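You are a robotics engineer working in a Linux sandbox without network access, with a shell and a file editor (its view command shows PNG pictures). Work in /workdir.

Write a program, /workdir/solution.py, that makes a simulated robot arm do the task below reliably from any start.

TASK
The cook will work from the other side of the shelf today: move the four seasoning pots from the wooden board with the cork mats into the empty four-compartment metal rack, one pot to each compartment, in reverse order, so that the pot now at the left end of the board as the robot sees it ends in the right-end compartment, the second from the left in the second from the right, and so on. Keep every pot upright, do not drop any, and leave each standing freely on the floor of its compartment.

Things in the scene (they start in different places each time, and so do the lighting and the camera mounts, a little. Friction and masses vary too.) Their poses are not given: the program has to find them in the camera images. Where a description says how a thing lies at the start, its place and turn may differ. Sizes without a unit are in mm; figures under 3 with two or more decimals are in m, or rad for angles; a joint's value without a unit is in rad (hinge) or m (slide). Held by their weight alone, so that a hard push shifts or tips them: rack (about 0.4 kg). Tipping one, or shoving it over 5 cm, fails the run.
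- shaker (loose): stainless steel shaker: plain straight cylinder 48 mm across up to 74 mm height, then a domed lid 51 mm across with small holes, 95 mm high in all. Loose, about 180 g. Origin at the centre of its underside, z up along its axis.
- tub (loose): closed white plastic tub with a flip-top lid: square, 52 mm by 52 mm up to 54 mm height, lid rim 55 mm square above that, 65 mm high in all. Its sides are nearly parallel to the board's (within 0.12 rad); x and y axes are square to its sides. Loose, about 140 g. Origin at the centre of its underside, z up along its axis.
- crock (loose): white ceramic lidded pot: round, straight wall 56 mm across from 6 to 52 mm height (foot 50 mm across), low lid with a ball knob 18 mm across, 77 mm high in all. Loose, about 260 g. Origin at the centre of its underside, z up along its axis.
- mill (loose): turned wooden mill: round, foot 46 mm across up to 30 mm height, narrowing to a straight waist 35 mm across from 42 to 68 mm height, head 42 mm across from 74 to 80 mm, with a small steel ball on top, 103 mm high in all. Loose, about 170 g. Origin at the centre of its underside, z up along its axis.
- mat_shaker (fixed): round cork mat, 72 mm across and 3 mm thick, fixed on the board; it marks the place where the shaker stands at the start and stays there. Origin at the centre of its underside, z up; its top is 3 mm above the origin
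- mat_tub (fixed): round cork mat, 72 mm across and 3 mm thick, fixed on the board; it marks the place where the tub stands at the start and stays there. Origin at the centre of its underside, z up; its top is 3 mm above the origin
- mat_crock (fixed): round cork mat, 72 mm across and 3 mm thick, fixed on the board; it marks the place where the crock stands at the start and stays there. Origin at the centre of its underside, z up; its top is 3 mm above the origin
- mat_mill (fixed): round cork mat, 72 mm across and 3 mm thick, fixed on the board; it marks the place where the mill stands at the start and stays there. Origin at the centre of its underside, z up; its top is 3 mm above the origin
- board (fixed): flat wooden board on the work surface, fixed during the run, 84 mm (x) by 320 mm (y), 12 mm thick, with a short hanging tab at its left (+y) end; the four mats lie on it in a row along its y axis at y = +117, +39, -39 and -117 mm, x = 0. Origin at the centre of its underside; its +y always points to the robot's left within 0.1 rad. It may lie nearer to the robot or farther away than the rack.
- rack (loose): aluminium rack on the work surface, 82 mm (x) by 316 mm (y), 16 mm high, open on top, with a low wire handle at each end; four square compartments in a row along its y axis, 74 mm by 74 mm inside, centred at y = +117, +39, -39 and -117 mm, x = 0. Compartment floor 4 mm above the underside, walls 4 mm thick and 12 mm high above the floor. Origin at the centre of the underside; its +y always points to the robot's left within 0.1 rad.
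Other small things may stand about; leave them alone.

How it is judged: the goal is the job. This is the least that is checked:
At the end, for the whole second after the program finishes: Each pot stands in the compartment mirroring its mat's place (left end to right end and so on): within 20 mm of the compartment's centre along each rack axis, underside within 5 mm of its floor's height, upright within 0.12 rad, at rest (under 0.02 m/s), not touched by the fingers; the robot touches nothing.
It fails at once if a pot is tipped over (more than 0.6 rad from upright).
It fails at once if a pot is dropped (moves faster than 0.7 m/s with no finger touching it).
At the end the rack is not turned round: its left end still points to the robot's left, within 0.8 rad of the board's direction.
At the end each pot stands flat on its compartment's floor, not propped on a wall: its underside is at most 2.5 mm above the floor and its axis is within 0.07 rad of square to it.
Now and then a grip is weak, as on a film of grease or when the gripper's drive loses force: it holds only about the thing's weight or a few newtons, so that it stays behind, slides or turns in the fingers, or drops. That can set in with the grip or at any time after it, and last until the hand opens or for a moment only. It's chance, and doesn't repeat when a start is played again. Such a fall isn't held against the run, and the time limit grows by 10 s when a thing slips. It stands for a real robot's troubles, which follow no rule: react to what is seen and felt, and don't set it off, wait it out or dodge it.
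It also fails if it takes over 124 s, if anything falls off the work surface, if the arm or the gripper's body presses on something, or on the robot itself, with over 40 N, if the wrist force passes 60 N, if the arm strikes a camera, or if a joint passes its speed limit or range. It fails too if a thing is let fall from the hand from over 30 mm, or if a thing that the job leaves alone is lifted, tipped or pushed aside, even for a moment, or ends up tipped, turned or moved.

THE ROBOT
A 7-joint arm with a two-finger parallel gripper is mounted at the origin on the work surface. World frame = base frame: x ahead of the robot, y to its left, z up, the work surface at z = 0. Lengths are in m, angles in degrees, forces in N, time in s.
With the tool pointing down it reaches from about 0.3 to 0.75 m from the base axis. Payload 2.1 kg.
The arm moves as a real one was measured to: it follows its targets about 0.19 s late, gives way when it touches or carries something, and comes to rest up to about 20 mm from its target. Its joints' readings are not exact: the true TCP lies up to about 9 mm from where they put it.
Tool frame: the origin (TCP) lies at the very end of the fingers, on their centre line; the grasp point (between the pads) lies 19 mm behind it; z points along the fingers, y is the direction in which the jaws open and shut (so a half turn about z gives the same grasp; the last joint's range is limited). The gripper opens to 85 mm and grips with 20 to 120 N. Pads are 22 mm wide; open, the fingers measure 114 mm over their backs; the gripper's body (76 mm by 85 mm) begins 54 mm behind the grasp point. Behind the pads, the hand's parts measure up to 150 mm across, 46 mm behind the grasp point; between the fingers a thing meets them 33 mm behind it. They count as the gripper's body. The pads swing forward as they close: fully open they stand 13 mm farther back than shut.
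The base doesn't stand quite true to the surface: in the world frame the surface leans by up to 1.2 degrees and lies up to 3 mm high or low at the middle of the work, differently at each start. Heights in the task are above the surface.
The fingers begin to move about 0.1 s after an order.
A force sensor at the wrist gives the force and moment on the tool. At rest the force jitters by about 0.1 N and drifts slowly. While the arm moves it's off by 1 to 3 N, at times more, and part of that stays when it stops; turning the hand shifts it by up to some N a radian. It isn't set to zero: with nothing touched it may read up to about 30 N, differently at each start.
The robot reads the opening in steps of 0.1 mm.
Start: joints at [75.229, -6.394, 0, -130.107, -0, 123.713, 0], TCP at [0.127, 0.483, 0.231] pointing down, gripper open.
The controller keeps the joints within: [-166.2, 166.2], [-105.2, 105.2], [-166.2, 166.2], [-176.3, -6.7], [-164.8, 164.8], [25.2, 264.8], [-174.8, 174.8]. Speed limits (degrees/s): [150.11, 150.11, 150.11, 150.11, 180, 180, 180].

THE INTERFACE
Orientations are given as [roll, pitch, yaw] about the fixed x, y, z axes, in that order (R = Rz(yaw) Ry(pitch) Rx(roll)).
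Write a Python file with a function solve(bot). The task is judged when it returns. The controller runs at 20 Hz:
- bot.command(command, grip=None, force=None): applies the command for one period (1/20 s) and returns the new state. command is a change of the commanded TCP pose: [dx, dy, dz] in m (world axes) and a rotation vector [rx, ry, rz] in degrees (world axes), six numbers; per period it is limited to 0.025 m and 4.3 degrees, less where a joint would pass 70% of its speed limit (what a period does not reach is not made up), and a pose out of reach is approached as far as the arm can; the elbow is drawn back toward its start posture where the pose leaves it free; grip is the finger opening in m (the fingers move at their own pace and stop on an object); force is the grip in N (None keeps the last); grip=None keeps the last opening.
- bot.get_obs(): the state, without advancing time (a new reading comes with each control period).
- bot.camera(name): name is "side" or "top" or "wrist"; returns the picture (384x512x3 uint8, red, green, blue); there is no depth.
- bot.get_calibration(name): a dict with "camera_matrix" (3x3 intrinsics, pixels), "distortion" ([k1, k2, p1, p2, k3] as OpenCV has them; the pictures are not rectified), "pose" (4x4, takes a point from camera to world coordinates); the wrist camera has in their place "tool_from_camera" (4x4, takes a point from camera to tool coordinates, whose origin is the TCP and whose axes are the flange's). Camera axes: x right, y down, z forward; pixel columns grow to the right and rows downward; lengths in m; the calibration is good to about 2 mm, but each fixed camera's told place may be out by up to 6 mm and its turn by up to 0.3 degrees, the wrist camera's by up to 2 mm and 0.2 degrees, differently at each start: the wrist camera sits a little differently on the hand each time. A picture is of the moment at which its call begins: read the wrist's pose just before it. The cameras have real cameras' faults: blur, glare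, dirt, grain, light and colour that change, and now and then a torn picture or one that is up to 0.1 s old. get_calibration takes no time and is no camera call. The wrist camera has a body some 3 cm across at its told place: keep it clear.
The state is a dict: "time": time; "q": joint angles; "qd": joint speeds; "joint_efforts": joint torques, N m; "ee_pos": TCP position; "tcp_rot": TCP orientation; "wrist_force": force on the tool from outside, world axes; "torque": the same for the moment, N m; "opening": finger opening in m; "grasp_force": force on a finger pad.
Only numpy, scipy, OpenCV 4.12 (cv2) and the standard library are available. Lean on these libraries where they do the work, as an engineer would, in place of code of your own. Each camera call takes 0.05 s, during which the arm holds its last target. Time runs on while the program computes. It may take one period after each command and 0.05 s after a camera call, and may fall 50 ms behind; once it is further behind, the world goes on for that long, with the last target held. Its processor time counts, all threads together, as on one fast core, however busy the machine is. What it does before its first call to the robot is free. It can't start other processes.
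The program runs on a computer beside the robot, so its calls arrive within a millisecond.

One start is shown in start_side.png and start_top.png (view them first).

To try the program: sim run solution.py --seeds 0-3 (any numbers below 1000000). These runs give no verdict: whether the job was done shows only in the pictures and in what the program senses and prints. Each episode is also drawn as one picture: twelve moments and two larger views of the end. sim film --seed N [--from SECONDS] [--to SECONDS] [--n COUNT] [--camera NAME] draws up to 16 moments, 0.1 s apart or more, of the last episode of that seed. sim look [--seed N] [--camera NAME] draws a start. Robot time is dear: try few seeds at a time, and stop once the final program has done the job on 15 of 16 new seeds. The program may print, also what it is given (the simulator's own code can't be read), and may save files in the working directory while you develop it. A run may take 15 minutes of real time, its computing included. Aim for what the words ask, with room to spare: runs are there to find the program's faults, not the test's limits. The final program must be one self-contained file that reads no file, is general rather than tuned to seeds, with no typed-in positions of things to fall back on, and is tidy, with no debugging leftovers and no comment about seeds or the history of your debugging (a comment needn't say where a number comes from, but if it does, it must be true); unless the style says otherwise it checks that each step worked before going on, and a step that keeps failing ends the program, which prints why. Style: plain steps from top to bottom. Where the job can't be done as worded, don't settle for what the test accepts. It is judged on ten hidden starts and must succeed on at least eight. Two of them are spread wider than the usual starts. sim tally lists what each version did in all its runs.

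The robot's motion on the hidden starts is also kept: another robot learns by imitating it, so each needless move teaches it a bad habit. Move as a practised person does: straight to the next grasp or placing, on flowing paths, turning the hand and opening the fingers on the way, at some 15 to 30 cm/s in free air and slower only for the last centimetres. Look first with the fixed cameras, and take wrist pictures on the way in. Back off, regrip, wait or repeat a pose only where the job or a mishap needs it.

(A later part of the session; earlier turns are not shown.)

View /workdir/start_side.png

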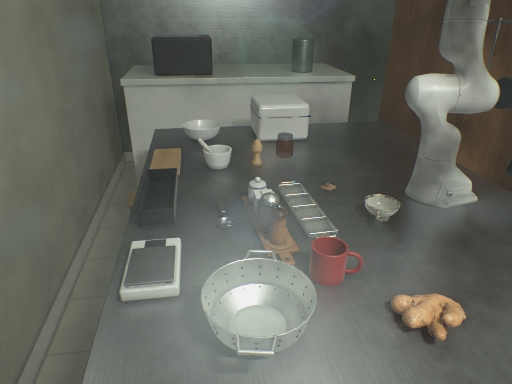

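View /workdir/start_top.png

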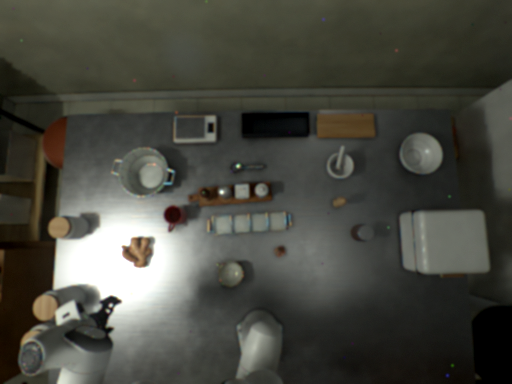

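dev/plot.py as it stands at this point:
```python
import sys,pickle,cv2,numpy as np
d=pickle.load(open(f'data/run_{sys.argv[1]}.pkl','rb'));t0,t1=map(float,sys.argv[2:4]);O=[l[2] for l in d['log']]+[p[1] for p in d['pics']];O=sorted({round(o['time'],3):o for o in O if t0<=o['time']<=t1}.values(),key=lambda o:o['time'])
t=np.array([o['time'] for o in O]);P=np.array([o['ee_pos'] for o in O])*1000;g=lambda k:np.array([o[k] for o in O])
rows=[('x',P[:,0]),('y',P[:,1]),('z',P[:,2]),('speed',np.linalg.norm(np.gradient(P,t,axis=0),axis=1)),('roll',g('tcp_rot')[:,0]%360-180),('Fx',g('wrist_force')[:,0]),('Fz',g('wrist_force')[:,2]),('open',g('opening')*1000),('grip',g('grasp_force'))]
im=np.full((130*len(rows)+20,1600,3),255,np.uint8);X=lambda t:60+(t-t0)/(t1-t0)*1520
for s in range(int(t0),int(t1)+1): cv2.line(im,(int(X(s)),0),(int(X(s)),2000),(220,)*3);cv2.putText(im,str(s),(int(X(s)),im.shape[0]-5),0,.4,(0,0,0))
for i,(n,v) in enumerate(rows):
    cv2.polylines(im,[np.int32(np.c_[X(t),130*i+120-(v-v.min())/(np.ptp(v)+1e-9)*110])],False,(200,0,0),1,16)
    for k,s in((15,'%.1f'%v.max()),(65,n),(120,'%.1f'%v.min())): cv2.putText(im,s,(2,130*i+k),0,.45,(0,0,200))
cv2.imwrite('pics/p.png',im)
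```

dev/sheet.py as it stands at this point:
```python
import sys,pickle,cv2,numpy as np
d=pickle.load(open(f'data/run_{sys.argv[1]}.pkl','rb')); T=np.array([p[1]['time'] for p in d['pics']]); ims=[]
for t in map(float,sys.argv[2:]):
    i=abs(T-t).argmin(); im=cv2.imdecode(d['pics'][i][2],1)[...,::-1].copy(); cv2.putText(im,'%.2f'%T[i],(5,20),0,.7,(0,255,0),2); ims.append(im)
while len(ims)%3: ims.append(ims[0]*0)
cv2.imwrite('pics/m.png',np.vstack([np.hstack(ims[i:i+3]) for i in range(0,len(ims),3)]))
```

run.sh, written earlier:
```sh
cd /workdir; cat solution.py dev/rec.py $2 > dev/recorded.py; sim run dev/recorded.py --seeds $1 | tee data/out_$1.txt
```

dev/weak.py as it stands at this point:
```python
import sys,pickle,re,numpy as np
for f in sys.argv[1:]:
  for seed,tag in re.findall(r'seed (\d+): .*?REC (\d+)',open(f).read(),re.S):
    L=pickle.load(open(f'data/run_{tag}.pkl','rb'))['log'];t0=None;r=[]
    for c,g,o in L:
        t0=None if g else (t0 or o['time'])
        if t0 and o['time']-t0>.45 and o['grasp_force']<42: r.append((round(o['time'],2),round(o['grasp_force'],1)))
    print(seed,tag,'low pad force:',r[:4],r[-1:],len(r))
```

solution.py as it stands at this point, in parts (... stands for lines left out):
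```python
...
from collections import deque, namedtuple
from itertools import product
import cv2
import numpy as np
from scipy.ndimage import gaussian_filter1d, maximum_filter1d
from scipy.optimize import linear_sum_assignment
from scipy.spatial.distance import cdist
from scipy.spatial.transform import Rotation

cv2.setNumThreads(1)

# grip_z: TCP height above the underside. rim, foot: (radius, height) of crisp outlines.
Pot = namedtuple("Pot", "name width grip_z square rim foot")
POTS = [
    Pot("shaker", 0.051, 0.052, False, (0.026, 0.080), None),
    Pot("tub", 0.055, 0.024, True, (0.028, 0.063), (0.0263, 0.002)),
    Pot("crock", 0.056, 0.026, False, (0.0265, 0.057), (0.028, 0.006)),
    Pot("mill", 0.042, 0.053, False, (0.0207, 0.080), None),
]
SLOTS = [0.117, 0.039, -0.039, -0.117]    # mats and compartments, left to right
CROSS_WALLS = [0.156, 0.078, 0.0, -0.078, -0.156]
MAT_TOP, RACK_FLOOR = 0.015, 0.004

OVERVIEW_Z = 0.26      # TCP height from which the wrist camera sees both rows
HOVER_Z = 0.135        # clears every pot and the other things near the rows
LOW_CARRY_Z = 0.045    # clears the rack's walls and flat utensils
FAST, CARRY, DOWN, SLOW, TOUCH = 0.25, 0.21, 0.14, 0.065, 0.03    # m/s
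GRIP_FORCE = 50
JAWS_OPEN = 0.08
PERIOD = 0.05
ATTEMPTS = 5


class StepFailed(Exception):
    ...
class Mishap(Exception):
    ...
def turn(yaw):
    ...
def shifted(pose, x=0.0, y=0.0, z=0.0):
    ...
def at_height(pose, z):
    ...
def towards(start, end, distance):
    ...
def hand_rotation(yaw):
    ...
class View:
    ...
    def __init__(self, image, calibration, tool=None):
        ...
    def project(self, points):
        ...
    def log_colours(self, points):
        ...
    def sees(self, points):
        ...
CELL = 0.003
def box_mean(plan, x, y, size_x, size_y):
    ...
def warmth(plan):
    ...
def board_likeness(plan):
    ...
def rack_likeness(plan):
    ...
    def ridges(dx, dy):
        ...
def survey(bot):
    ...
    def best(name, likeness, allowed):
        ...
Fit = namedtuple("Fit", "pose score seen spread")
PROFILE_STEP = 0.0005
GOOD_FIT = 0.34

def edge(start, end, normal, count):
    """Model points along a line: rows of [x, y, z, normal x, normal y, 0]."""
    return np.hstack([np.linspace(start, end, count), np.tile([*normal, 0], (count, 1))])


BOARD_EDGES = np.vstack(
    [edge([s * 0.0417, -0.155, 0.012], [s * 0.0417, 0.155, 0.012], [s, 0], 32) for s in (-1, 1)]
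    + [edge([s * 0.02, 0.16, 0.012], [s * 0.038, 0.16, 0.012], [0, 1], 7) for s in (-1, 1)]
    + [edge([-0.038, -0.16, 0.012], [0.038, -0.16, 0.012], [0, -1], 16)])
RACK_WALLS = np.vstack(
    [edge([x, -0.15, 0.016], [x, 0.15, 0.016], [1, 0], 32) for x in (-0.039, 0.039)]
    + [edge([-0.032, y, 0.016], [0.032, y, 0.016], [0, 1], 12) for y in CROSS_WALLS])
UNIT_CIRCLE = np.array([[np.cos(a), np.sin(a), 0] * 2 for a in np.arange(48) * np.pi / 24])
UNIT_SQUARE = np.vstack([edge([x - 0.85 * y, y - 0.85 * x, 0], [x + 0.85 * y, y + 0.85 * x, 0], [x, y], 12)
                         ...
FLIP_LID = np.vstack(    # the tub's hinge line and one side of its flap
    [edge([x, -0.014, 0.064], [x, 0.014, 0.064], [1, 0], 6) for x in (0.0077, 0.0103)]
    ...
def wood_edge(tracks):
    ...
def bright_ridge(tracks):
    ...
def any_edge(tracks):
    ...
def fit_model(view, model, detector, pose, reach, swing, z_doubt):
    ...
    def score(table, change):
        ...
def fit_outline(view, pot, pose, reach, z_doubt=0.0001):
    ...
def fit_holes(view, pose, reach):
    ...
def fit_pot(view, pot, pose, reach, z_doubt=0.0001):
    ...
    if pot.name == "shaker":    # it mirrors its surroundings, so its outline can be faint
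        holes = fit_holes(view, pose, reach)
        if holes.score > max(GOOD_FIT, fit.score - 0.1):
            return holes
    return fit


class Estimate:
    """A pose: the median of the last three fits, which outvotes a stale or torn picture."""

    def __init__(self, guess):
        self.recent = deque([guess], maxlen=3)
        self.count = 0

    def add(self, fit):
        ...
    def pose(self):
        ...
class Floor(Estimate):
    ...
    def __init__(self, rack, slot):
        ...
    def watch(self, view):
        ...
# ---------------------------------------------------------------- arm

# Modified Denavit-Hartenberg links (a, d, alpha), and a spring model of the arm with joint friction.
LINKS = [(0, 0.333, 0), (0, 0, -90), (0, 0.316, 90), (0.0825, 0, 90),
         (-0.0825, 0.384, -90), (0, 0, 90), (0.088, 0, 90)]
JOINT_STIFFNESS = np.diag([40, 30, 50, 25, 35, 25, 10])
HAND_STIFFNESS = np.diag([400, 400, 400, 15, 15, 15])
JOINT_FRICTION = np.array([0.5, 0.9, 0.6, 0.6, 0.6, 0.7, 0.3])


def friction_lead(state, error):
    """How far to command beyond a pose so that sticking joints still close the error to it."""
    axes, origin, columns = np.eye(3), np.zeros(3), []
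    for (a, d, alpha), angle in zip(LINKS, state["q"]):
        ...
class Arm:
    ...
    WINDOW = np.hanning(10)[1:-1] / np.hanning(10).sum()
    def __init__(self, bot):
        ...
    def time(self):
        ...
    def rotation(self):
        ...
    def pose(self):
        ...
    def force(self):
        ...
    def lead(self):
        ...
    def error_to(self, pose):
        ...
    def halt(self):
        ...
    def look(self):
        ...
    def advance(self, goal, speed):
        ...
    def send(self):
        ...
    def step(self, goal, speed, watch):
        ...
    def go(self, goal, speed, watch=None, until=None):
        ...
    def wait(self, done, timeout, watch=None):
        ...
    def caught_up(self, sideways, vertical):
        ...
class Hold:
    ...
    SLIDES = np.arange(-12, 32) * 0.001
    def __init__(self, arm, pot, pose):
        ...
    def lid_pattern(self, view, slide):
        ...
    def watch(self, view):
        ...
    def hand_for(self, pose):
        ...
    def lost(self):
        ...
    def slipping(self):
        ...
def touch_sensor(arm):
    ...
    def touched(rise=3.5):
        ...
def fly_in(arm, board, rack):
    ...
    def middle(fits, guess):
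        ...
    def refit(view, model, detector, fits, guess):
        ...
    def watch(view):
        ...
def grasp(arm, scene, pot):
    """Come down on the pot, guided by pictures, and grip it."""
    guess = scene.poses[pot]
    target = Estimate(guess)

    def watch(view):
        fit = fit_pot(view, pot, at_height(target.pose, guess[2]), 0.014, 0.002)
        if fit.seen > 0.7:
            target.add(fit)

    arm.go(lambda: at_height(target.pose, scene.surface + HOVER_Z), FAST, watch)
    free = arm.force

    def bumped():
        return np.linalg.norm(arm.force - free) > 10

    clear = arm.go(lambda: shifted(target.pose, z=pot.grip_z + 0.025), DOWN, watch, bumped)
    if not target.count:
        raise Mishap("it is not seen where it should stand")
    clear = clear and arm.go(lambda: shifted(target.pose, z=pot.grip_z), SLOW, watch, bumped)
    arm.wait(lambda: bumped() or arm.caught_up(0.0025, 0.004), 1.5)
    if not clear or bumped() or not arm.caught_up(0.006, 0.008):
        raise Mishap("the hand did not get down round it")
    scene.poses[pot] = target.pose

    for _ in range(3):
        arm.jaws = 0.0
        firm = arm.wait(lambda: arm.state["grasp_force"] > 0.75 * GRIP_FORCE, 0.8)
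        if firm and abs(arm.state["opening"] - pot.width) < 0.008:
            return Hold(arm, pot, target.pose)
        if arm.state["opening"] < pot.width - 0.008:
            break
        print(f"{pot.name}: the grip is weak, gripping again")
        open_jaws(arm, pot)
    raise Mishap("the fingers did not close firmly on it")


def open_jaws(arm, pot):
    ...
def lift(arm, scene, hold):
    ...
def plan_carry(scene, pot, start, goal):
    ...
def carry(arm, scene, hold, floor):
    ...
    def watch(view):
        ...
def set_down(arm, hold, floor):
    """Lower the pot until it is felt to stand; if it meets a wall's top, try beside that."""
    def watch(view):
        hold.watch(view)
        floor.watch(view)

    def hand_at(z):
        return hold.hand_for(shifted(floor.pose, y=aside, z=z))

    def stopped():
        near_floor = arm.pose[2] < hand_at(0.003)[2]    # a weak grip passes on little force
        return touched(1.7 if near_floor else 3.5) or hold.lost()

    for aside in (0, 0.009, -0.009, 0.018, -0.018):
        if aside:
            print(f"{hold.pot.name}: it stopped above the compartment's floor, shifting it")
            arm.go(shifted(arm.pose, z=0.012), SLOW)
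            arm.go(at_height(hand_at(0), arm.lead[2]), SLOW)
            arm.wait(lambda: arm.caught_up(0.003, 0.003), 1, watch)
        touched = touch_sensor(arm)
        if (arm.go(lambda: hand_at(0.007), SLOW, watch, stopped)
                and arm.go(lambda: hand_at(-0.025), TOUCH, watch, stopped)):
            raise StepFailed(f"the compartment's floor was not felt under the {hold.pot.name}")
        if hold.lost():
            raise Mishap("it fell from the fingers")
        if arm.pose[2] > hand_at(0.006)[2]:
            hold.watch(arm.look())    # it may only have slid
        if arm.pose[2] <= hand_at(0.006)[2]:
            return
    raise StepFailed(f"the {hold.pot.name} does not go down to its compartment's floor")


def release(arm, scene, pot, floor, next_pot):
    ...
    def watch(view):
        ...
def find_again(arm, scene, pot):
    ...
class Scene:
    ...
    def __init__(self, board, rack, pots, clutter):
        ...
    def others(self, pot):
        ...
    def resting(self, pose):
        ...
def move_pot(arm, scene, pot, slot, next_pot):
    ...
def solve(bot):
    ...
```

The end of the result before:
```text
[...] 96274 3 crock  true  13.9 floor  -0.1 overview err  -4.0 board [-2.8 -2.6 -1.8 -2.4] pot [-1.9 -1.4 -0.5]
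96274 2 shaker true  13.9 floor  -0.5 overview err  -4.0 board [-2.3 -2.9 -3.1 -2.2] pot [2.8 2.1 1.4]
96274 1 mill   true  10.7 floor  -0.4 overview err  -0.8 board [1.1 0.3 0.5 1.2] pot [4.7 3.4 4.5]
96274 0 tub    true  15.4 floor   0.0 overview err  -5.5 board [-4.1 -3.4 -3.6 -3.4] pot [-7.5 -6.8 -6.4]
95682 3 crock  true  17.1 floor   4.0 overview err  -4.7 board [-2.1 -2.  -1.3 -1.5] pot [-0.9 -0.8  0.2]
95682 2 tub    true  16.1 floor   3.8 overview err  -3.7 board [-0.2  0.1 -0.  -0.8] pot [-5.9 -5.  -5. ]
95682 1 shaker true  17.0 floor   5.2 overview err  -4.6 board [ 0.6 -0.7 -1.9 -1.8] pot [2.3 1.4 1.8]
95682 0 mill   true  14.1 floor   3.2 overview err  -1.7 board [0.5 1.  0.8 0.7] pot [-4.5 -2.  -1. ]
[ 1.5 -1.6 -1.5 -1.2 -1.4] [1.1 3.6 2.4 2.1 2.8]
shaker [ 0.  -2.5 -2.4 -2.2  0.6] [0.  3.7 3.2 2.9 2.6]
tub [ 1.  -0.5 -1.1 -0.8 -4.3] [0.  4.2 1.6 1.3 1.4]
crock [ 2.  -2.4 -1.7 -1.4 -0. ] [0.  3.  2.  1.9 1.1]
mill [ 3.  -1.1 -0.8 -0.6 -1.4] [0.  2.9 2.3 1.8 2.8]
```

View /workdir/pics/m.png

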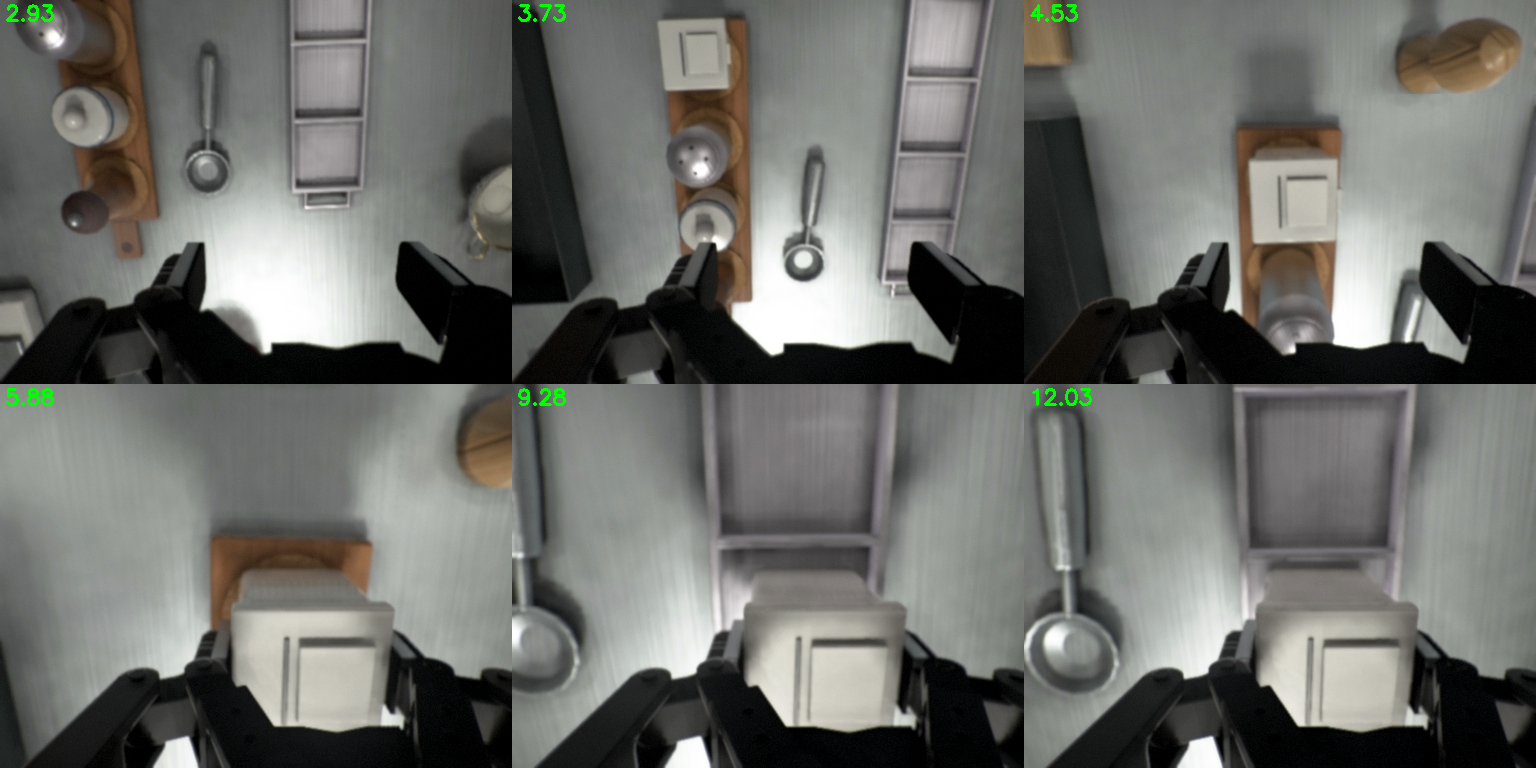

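```bash
cd /workdir; python3 - <<'E'
s=open('solution.py').read()
def rep(a,b):
    global s
    assert a in s,a
    s=s.replace(a,b)
rep("(0.028, 0.063), (0.0263, 0.002)","(0.0276, 0.062), (0.026, 0.001)")
rep("s * 0.0417,","s * 0.0416,")
rep('''class Estimate:''','''def on_mat(view, board, pose):
    """The pose at the height of the mats, measured from the board's edges beside it if it has any."""
    x, y, _ = (pose[:3] - board[:3]) @ turn(board[3])
    if abs(x) > 0.03 or abs(y) > 0.15:
        return pose
    sides = np.vstack([edge([s * 0.0416, max(y - 0.09, -0.15), 0.012], [s * 0.0416, y + 0.005, 0.012], [s, 0], 30)
                       for s in (-1, 1)])
    fit = fit_model(view, sides, wood_edge, board, 0.012, 0.02, 0.02)
    return at_height(pose, fit.pose[2] + MAT_TOP) if fit.score > GOOD_FIT and fit.spread[2] < 0.003 else pose


class Estimate:''')
rep('''    guess = scene.poses[pot]
    target = Estimate(guess)
''','''    target = Estimate(scene.poses[pot])
''')
rep("at_height(target.pose, guess[2]), 0.014, 0.002)","on_mat(view, scene.board, target.pose), 0.014, 0.002)")
rep("    for aside in (0, 0.009, -0.009, 0.018, -0.018):\n        if aside:","    heights = []\n    for aside in (0, 0.009, -0.009, 0.018, -0.018, 0):\n        if heights:")
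rep('''        if arm.pose[2] > hand_at(0.006)[2]:''','''        if arm.pose[2] > hand_at(0.007)[2]:''')
rep('''        if arm.pose[2] <= hand_at(0.006)[2]:
''','''        heights.append(arm.pose[2] - hand_at(0)[2])
        if heights[-1] < max(0.007, max(heights) - 0.009):    # where expected, or well below a wall's top
''')
open('solution.py','w').write(s)
import pickle,numpy as np
np.set_printoptions(precision=1,suppress=True,linewidth=200)
for tag,a,b in(('14353',7.4,9.8),('23620',15,17.2)):
  L=pickle.load(open(f'data/run_{tag}.pkl','rb'))['log'];P=L[0][2]['ee_pos']+np.cumsum([l[0][:3] for l in L],0)
  for p,(c,g,o) in zip(P,L):
    if a<o['time']<b: print('%.2f'%o['time'],p*1000,o['ee_pos']*1000,o['tcp_rot'],o['qd'][1::2],o['wrist_force'])
E
```

```text
7.43 [507.7 -66.7  79.6] [ 516.5 -109.9   67.8] [-179.6   -0.1   87. ] [-11.6 -15.5   5.4] [-1.9  1.1 -0.8]
7.48 [506.2 -56.3  79.7] [515.3 -97.9  68.1] [-179.6   -0.1   87.2] [-10.6 -15.2   5.8] [-1.3  0.2 -1. ]
7.58 [503.1 -35.6  79.7] [512.4 -73.2  68.2] [-179.7   -0.1   87.5] [ -8.8 -13.3   5.2] [-0.4  2.2 -1.2]
7.63 [501.5 -25.2  79.8] [510.8 -62.2  68. ] [-179.7   -0.2   87.7] [ -7.5 -11.6   4.5] [-0.7  1.8 -1.8]
7.68 [499.9 -15.1  79.8] [509.1 -52.   67.9] [-179.7   -0.1   87.8] [ -7.3 -11.5   4.4] [-0.7  0.9 -1.4]
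7.78 [497.3   2.1  79.4] [505.4 -31.   67.7] [-179.7   -0.1   88. ] [ -6.7 -10.1   3.6] [-1.7  2.2 -1.5]
7.83 [496.4   7.9  78.6] [503.6 -21.3  67.7] [-179.7   -0.1   88.2] [-5.9 -8.6  3.1] [-1.8  1.8 -1.3]
7.88 [495.9  11.5  76.9] [501.9 -12.2  67.8] [-179.7   -0.1   88.2] [-5.4 -8.   3.3] [-2.   1.1 -0.7]
7.98 [497.4  14.1  67.8] [498.8   4.5  67.6] [-179.8   -0.2   88.4] [-3.1 -6.2  4. ] [-1.4  2.  -0.5]
8.03 [499.   14.   62.7] [497.4  10.6  67.1] [-179.8   -0.2   88.5] [-1.1 -4.9  4.4] [-1.5  2.5 -1. ]
8.08 [500.   13.3  59.4] [496.5  14.7  66.1] [-179.8   -0.2   88.6] [ 1.  -4.3  6.3] [-1.   2.1 -0.8]
8.18 [501.   12.8  53.3] [495.1  17.1  62.5] [-179.9   -0.2   88.7] [ 5.1 -1.5  5.9] [-1.6  1.1 -1. ]
8.23 [502.2  12.2  50.2] [494.8  16.7  60.2] [-179.8   -0.2   88.6] [6.6 0.  5.9] [-1.4  1.1 -1.3]
8.28 [502.6  12.2  47.2] [494.8  16.2  57.5] [-179.8   -0.2   88.6] [8.2 0.1 8.7] [-1.2  1.1 -0.7]
8.38 [503.1  12.1  41.9] [494.9  14.8  51. ] [-179.8   -0.2   88.4] [ 9.8 -0.1  9. ] [-1.   0.7 -1.4]
8.43 [503.5  12.1  39.6] [494.6  14.2  47.5] [-179.8   -0.1   88.4] [9.4 0.1 8.5] [-1.9  1.4 -1.6]
8.48 [503.9  12.   37.7] [494.5  13.8  44.1] [-179.7   -0.1   88.3] [ 9.6 -0.   9.3] [-1.   1.  -1.4]
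8.58 [504.3  12.   34.4] [494.2  13.1  37.7] [-179.7   -0.1   88.3] [ 8.2 -0.1  7.7] [-1.5  0.7 -1.2]
8.63 [504.7  12.   32.9] [494.   12.9  34.9] [-179.7   -0.    88.3] [ 6.8 -0.1  6.4] [-1.5  0.6 -1.7]
8.68 [505.2  12.   31.3] [493.8  12.8  32.6] [-179.7   -0.    88.3] [5.9 0.  6.2] [-1.5  0.9 -1.5]
8.78 [505.7  11.9  28.3] [493.9  12.6  28.8] [-179.7    0.    88.3] [4.9 0.8 4.2] [-1.4  1.2 -1.3]
8.83 [506.2  11.9  26.9] [494.   12.5  27.4] [-179.7    0.    88.3] [3.7 1.  3.9] [-3.3 -0.1  5. ]
8.88 [505.7  11.9  32.5] [495.   12.4  27.5] [-179.8    0.    88.3] [0.9 1.4 1.6] [-1.2  1.  -0.6]
8.93 [505.9  11.9  33. ] [495.7  12.2  27.4] [-179.9    0.    88.2] [ 1.5  1.7 -0.6] [-2.4  0.6  2.3]
8.98 [506.   12.   33.4] [496.3  12.1  27.4] [-179.9    0.    88.2] [0.6 2.5 0.2] [-1.6  0.7  1.5]
9.03 [506.   12.   33.7] [497.8  12.1  28.2] [179.9   0.   88.2] [0.2 3.5 0. ] [-1.4  1.   1.9]
9.08 [505.8  12.1  34. ] [499.5  12.1  29.2] [179.8   0.   88.2] [ 0.1  3.4 -0. ] [-1.4  0.7  1.7]
9.13 [504.9  12.1  35.6] [501.1  12.2  30.1] [179.6  -0.   88.2] [ 0.   2.8 -0. ] [-1.4  1.3  1.8]
9.18 [503.   12.1  39.7] [502.2  12.4  30.8] [179.5  -0.   88.2] [0.  1.9 0. ] [-1.3  1.2  2.2]
9.23 [501.2  12.   45.1] [503.   12.5  31.2] [179.4  -0.   88.2] [-0.1  1.   0.1] [-1.4  0.9  2.2]
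9.28 [500.3  11.9  50.6] [503.4  12.6  31.5] [179.4  -0.   88.3] [-0.6  0.1 -0.1] [-1.6  0.8  1.9]
9.33 [499.6  11.8  57.4] [503.6  12.7  32.2] [179.3  -0.   88.3] [-2.7  0.  -2.1] [-1.3  1.1  1.5]
9.38 [499.   11.7  65.8] [503.7  12.9  33.7] [179.3  -0.1  88.3] [-5.9 -0.1 -6.9] [-1.6  1.   1.2]
9.43 [498.6  11.7  75.1] [503.4  13.   36.3] [179.4  -0.1  88.3] [ -9.9   0.  -12.1] [-1.5  1.1  0.7]
9.48 [498.2  11.7  85.1] [503.   13.1  40.5] [179.5  -0.1  88.3] [-14.2   0.4 -17.7] [-1.4  0.8  0.2]
9.53 [498.   11.7  95.5] [502.6  13.2  46.4] [179.7  -0.1  88.4] [-18.5   1.4 -22.7] [-1.5  1.   0.5]
9.58 [497.9  11.7 106. ] [502.6  13.4  54.1] [179.8  -0.1  88.5] [-22.4   2.4 -26.8] [-1.1  1.1  0.5]
9.63 [497.8  11.7 116.3] [502.7  13.5  63.2] [179.9  -0.1  88.6] [-25.6   3.2 -30.2] [-1.2  0.8  1.1]
9.73 [499.8  10.4 134.2] [503.3  14.   84.9] [180.   -0.1  88.7] [-28.4   3.7 -29.9] [-1.   1.3  1.9]
9.78 [503.5   7.7 140.4] [503.9  14.2  95.9] [179.8  -0.2  88.7] [-26.9   3.  -27.8] [-1.1  0.4  2.5]
15.06 [643.2 -76.  105. ] [593.9 -85.7 104. ] [179.8  -0.   91.2] [ 28.5  44.8 -15.6] [ 9.   2.7 -1.7]
15.11 [653.3 -73.5 105. ] [603.7 -83.1 103.9] [179.8  -0.1  91.2] [ 26.8  41.4 -15. ] [ 8.1  2.4 -2. ]
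15.16 [663.4 -70.9 105. ] [613.3 -80.5 103.9] [179.8  -0.1  91.2] [ 28.7  46.4 -19. ] [ 7.7  2.4 -1.4]
15.26 [683.  -65.5 105. ] [633.9 -75.  104.3] [179.9  -0.1  91.2] [ 30.   48.7 -18.1] [ 9.6  2.4 -1.6]
15.31 [691.2 -63.4 104.9] [643.6 -72.4 104.3] [179.8  -0.2  91.2] [ 28.1  45.  -17. ] [ 8.2  1.9 -1.8]
15.36 [697.6 -61.7 104.5] [652.8 -69.8 104.1] [179.9  -0.2  91.2] [ 30.2  50.  -21.3] [ 7.8  1.1 -1.5]
15.46 [704.  -60.  101.9] [671.9 -64.4 103.9] [179.9  -0.2  91.3] [ 29.1  46.9 -16.8] [ 9.1  2.2 -0.8]
15.51 [704.7 -60.2  99.6] [680.1 -62.1 103.2] [179.8  -0.3  91.3] [ 25.2  38.7 -12.2] [ 9.3  2.4 -1. ]
15.56 [704.9 -60.5  96.7] [686.8 -60.3 101.8] [179.8  -0.3  91.3] [22.7 32.5 -9.2] [ 9.2  2.3 -1. ]
15.66 [705.1 -61.3  90.2] [696.1 -58.5  97. ] [179.7  -0.2  91.3] [15.5 16.7 -0.7] [ 8.5  2.3 -1.2]
15.71 [706.4 -62.4  86. ] [698.5 -58.4  93.9] [179.7  -0.2  91.3] [12.2 10.8  0. ] [ 9.   2.1 -1.1]
15.76 [707.3 -63.2  82.2] [699.4 -58.6  90.4] [179.9  -0.3  91.3] [ 9.8  6.2 -0. ] [ 8.7  1.8 -1.3]
15.86 [708.1 -64.4  75.5] [698.6 -58.7  82.9] [-179.7   -0.3   91.3] [6.8 0.8 1.6] [ 8.   2.3 -1.3]
15.91 [708.4 -64.9  72.6] [697.9 -58.9  79.5] [-179.5   -0.3   91.3] [ 5.6 -0.   3.8] [ 7.6  1.9 -1.4]
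15.96 [708.8 -65.4  70.2] [698.  -59.2  76.4] [-179.5   -0.3   91.3] [5.8 0.  7. ] [ 7.9  2.  -1. ]
16.06 [709.3 -66.   66.6] [698.8 -60.3  70.4] [-179.6   -0.3   91.2] [ 5.5 -0.1  6.3] [ 8.2  2.  -1. ]
16.11 [709.5 -66.1  65.4] [698.9 -60.8  67.7] [-179.7   -0.3   91.1] [ 4.7 -0.1  5.2] [ 8.2  1.9 -1.3]
16.16 [709.6 -66.3  64.2] [699.  -61.4  65.2] [-179.7   -0.3   91.1] [ 4.4 -0.1  4.7] [ 8.2  2.1 -1.3]
16.26 [710.  -66.4  61.2] [699.  -62.1  61.2] [-179.7   -0.3   91. ] [3.3 0.4 2.3] [ 8.1  1.7 -1.4]
16.31 [709.8 -66.4  60.4] [699.2 -62.3  60. ] [-179.7   -0.3   91. ] [1.1 2.  1.3] [7.  3.  3.9]
16.36 [709.5 -66.5  61.8] [699.8 -62.4  60.1] [-179.7   -0.3   91. ] [0.9 1.2 0.2] [ 8.1  1.9 -0.1]
16.41 [709.6 -66.6  62. ] [700.1 -62.5  60.1] [-179.8   -0.2   91. ] [ 0.5  1.  -0.1] [7.8 2.1 0.5]
16.46 [709.7 -66.8  62.2] [700.3 -62.6  60. ] [-179.8   -0.2   91. ] [0.5 1.  0. ] [8.  2.  0.8]
16.51 [709.8 -66.9  62.3] [700.6 -62.6  60.2] [-179.8   -0.2   91. ] [ 0.2  1.1 -0. ] [8.2 2.  0.9]
16.56 [709.8 -67.   62.6] [701.  -62.7  60.5] [-179.9   -0.2   91. ] [-0.   1.1  0.1] [8.4 2.2 1. ]
16.61 [709.4 -67.1  64. ] [701.4 -62.8  60.9] [-179.9   -0.2   91. ] [0.  1.1 0. ] [8.1 2.4 0.9]
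16.66 [708.4 -67.1  67.3] [701.7 -62.9  61.3] [-179.9   -0.2   90.9] [-0.   1.1  0.1] [8.1 2.2 0.9]
16.71 [707.  -67.1  72.8] [702.2 -63.   61.7] [-180.    -0.2   90.9] [ 0.1  1.  -0.1] [8.3 2.3 0.7]
16.76 [706.3 -67.1  79. ] [702.7 -63.1  62.2] [179.9  -0.2  90.9] [ 0.   1.8 -0.1] [8.4 2.1 0.5]
16.81 [706.1 -67.2  86. ] [703.7 -63.3  63.1] [179.8  -0.2  90.9] [-0.   3.1 -0. ] [7.9 2.2 0.4]
16.86 [705.8 -67.2  94.4] [705.2 -63.5  64.8] [179.6  -0.2  90.9] [-0.7  4.  -0.1] [7.9 2.2 0.6]
16.91 [705.1 -67.2 103.7] [706.9 -63.7  67.4] [179.4  -0.1  90.9] [-2.9  4.6 -3.7] [8.8 2.  0.1]
16.96 [704.5 -67.1 113.6] [708.1 -63.8  71.3] [179.3  -0.1  90.9] [-5.5  4.9 -9.4] [8.5 1.9 0.3]
17.06 [701.6 -66.9 132.2] [709.4 -64.   84. ] [179.2  -0.1  90.9] [-11.8   4.5 -15.5] [8.5 2.7 1.2]
17.11 [698.1 -66.7 139. ] [709.9 -64.   92.1] [179.2  -0.1  90.9] [-13.6   3.  -15.8] [8.5 2.5 0.7]
17.16 [692.5 -66.3 143.6] [709.6 -64.1 101.1] [179.2  -0.1  90.9] [-16.8   1.4 -18.2] [8.7 2.5 0.7]
```

```bash
cd /workdir; sed -e "s#\['data/probe_444.pkl'.*\]:#['data/run_%s.pkl'%t for t in('64021','23335','23620','14353','39636','53881')]:#" -e '/^W=/,$d' dev/dyn.py > dev/dyn2.py; cat >> dev/dyn2.py <<'E'
Kq=np.diag([40,30,50,25,35,25,10.]);Kx=np.diag([400]*3+[15]*3)
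tau=((Kq+J.transpose(0,2,1)@Kx@J)@np.linalg.pinv(J)@e[...,None])[...,0];v=np.degrees(qd);calm=(abs(v).max(1)<12)&(abs(qdd).max(1)<.5)
for j in range(7):
    a,b=[np.median(tau[calm&(s*v[:,j]>.7)&(s*v[:,j]<3),j]) for s in(1,-1)];print(j+1,'friction %.2f offset %.2f'%((a-b)/2,(a+b)/2))
E
python3 dev/dyn2.py | tail -7
```

```text
1 friction 0.22 offset 0.26
2 friction 1.55 offset -3.33
3 friction 0.84 offset -0.39
4 friction 1.79 offset 0.64
5 friction 0.72 offset 0.28
6 friction 0.80 offset 0.43
7 friction 0.45 offset 0.13
```

```bash
cd /workdir; sed -i 's/\[0.5, 0.9, 0.6, 0.6, 0.6, 0.7, 0.3\]/[0.5, 1.15, 0.6, 1.3, 0.6, 0.7, 0.35]/; s/= 0.25, 0.21, 0.14/= 0.25, 0.2, 0.14/' solution.py; for s in 37 39; do sh dev/run.sh $s | grep -v 'drawn' | cut -c1-170; done; python3 dev/weak.py data/out_37.txt data/out_39.txt; python3 dev/plot.py 46708 0 34
```

View /workdir/pics/p.png

```text
seed 37: ran (30.97 s, 0.17 s of it while the program computed)
  peaks (forces smoothed over 0.04 s; joint_speed as a share of its limit): {'wrist_N': 11.77, 'joint_speed': 0.29}
  printed:
    REC 23335
     id [[1.0, 0.22, 0.36, 0.44], [0.42, 0.37, 0.47, 1.0], [0.73, 0.32, 1.0, 0.3], [0.28, 1.0, 0.24, 0.24]] [2.8 3.  4.3 1.5] fits 9 9 [2.2 1.8 1.2]
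     fly [578.0, -80.3, 2.5, 41.4] [448.4, -22.3, -2.7, -89.4] [-1.9, -18.2, 2.5, -18.6] [-9.5, -6.6, -2.7, -29.4] ['shaker', 'mill', 'crock', 'tub']
     grasp 5.86 tub err [0.0, -2.0, 2.9, -1.2, -5.2, -3.1] moved [-5.4, 13.2, -1.4, -33.8] ptp [0.7, 1.6, 0.6] sc [70, 67, 66, 64, 61]
       down 9.71 err [0.7, 0.2, 1.5, 2.9, -2.7, -9.2] slide 0.0 moved [1.4, 6.5, -3.6, 14.7] ptp [0.3, 0.7, 0.2] sc [35, 43, 56, 54, 60, 59, 62, 59]
       left [2.2, -1.1] [53, 56, 52]
     grasp 13.26 crock err [1.2, 0.2, 1.1, 1.2, -3.5, -6.1] moved [2.3, 8.2, -1.6, 0.0] ptp [0.3, 1.3, 1.0] sc [70, 58, 72, 73, 70, 69]
       down 16.46 err [1.0, 0.9, 2.6, 2.4, -1.3, -3.5] slide 0.0 moved [-1.6, -0.3, 1.7, 0.1] ptp [0.2, 0.8, 0.3] sc [40, 58, 66, 61, 64, 60]
       left [2.9, -0.6] [61, 64, 63]
     grasp 19.56 mill err [0.6, 0.8, 0.5, 2.6, -3.1, -3.3] moved [-0.2, 10.5, -2.5, 0.0] ptp [0.7, 1.1, 2.0] sc [56, 56, 49, 52, 49]
       down 22.16 err [-0.5, 1.3, 2.9, 3.7, 5.4, -6.9] slide 0.0 moved [-1.2, -0.4, 1.7, -5.7] ptp [0.2, 0.3, 0.1] sc [38, 53, 51, 61, 69, 69, 64]
       left [2.2, 0.6] [57, 59, 57]
     grasp 25.16 shaker err [-0.3, 0.6, 0.8, -1.5, -1.1, 0.2] moved [5.5, 12.0, -2.2, 0.0] ptp [1.2, 2.5, 2.0] sc [67, 77, 76]
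       down 28.56 err [-1.8, 2.7, 5.9, 3.5, 12.6, -4.8] slide 0.0 moved [-3.5, -19.9, 1.1, -1.5] ptp [0.2, 0.3, 0.2] sc [57, 54, 60, 53, 51]
       left [0.5, 7.5] [79, 77]
    All four pots stand in the rack in reverse order.
1 run
seed 39: ran (34.07 s, 0.22 s of it while the program computed)
  peaks (forces smoothed over 0.04 s; joint_speed as a share of its limit): {'wrist_N': 8.97, 'joint_speed': 0.38}
  printed:
    REC 46708
     id [[0.49, 0.29, 0.33, 1.0], [0.47, 0.29, 1.0, 0.69], [1.0, 0.32, 0.51, 0.48], [0.33, 1.0, 0.2, 0.22]] [1.1 2.2 4.6 2.2] fits 6 9 [2.  1.5 1.4]
     fly [660.0, -68.1, -0.4, -36.9] [418.2, -82.5, 0.1, -45.4] [1.5, -14.2, -0.4, -6.9] [3.1, -3.2, 0.1, 14.6] ['mill', 'crock', 'shaker', 'tub']
     grasp 5.77 tub err [0.1, -2.0, 3.4, -1.6, -3.7, -10.5] moved [-2.7, 1.8, -1.1, 39.5] ptp [0.3, 1.5, 0.7] sc [77, 64, 74, 75, 74]
       down 9.42 err [-1.8, 0.8, 1.4, 2.0, 3.7, -6.0] slide 0.0 moved [2.2, 7.7, -4.2, -3.4] ptp [0.4, 0.8, 0.6] sc [51, 48, 52, 52, 46, 56, 54, 49]
       left [-1.3, -1.9] [70, 57, 53]
     grasp 13.07 shaker err [0.7, -0.1, 1.1, 2.0, -3.2, -6.8] moved [-3.5, 8.0, -2.4, 0.0] ptp [0.5, 1.0, 0.7] sc [82, 82, 82, 79, 72]
       down 16.62 err [1.5, -0.7, -4.0, 1.6, -1.8, -7.2] slide 0.0 moved [-1.7, -0.2, 1.8, 5.1] ptp [1.0, 0.3, 2.5] sc [70, 67, 68, 67, 71, 70, 62, 68, 64, 64]
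       left [3.0, -5.0] [78, 84, 85]
     grasp 20.27 crock err [-0.2, -0.9, 0.5, -2.5, 0.4, -1.7] moved [-0.8, 2.6, -0.7, 0.0] ptp [0.6, 1.0, 5.6] sc [61, 61, 73, 71, 67, 60]
       down 23.72 err [-1.4, -0.3, -2.4, -3.1, 4.9, -7.9] slide 0.0 moved [-1.4, 0.3, -2.1, -2.1] ptp [0.1, 0.5, 0.5] sc [76, 67, 63, 57, 65, 61, 52, 57]
       left [-0.4, -4.2] [61, 55, 57]
     grasp 27.42 mill err [0.5, 1.5, 0.7, 1.1, -2.7, -0.4] moved [1.2, 7.6, -0.1, 0.0] ptp [0.9, 1.4, 2.7] sc [67, 63, 56]
       down 31.57 err [-0.3, -0.4, -5.2, -1.5, 2.3, -4.7] slide 0.0 moved [-1.9, -0.2, 1.1, 3.5] ptp [0.3, 0.4, 0.7] sc [73, 72, 71, 55, 67, 68, 70, 70, 63]
       left [0.5, -0.2] [62, 66]
    All four pots stand in the rack in reverse order.
1 run
37 23335 low pad force: [] [] 0
39 46708 low pad force: [] [] 0
```

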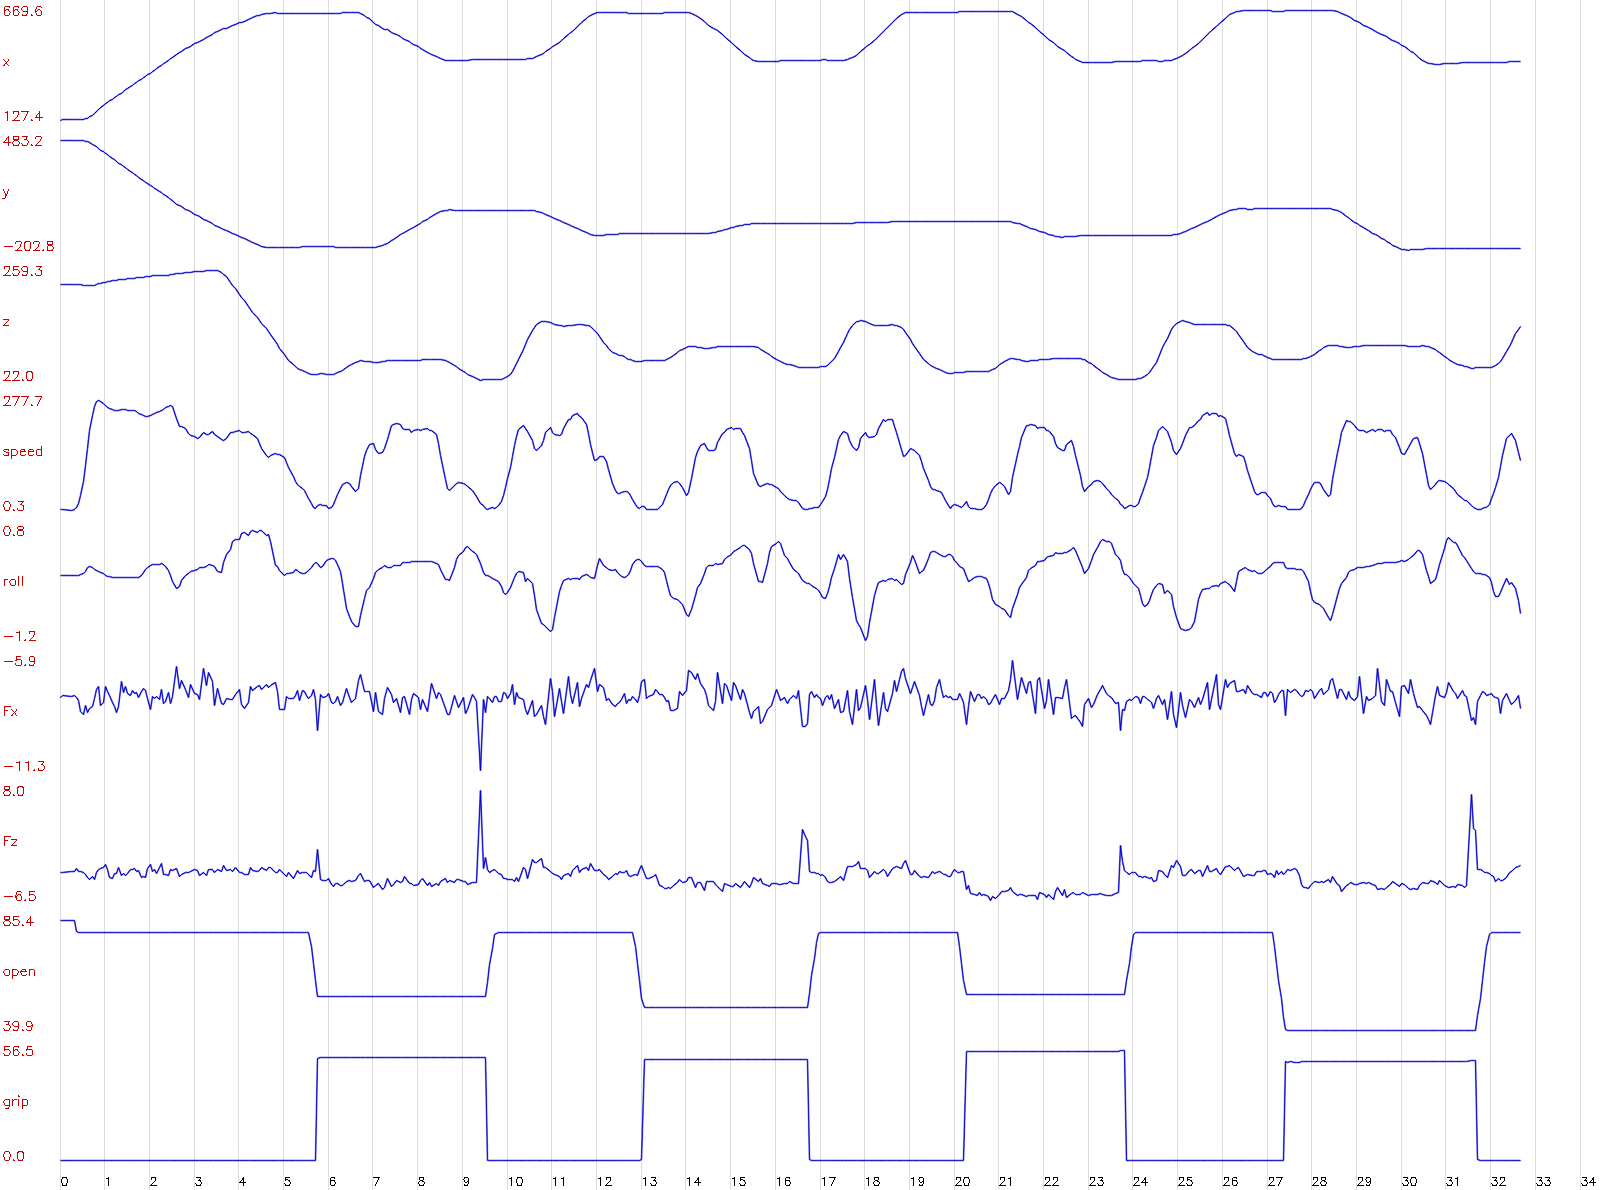

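```bash
cd /workdir; python3 dev/sheet.py 23335 27.2 27.6 28.0 28.5 29.5 30
```

View /workdir/pics/m.png

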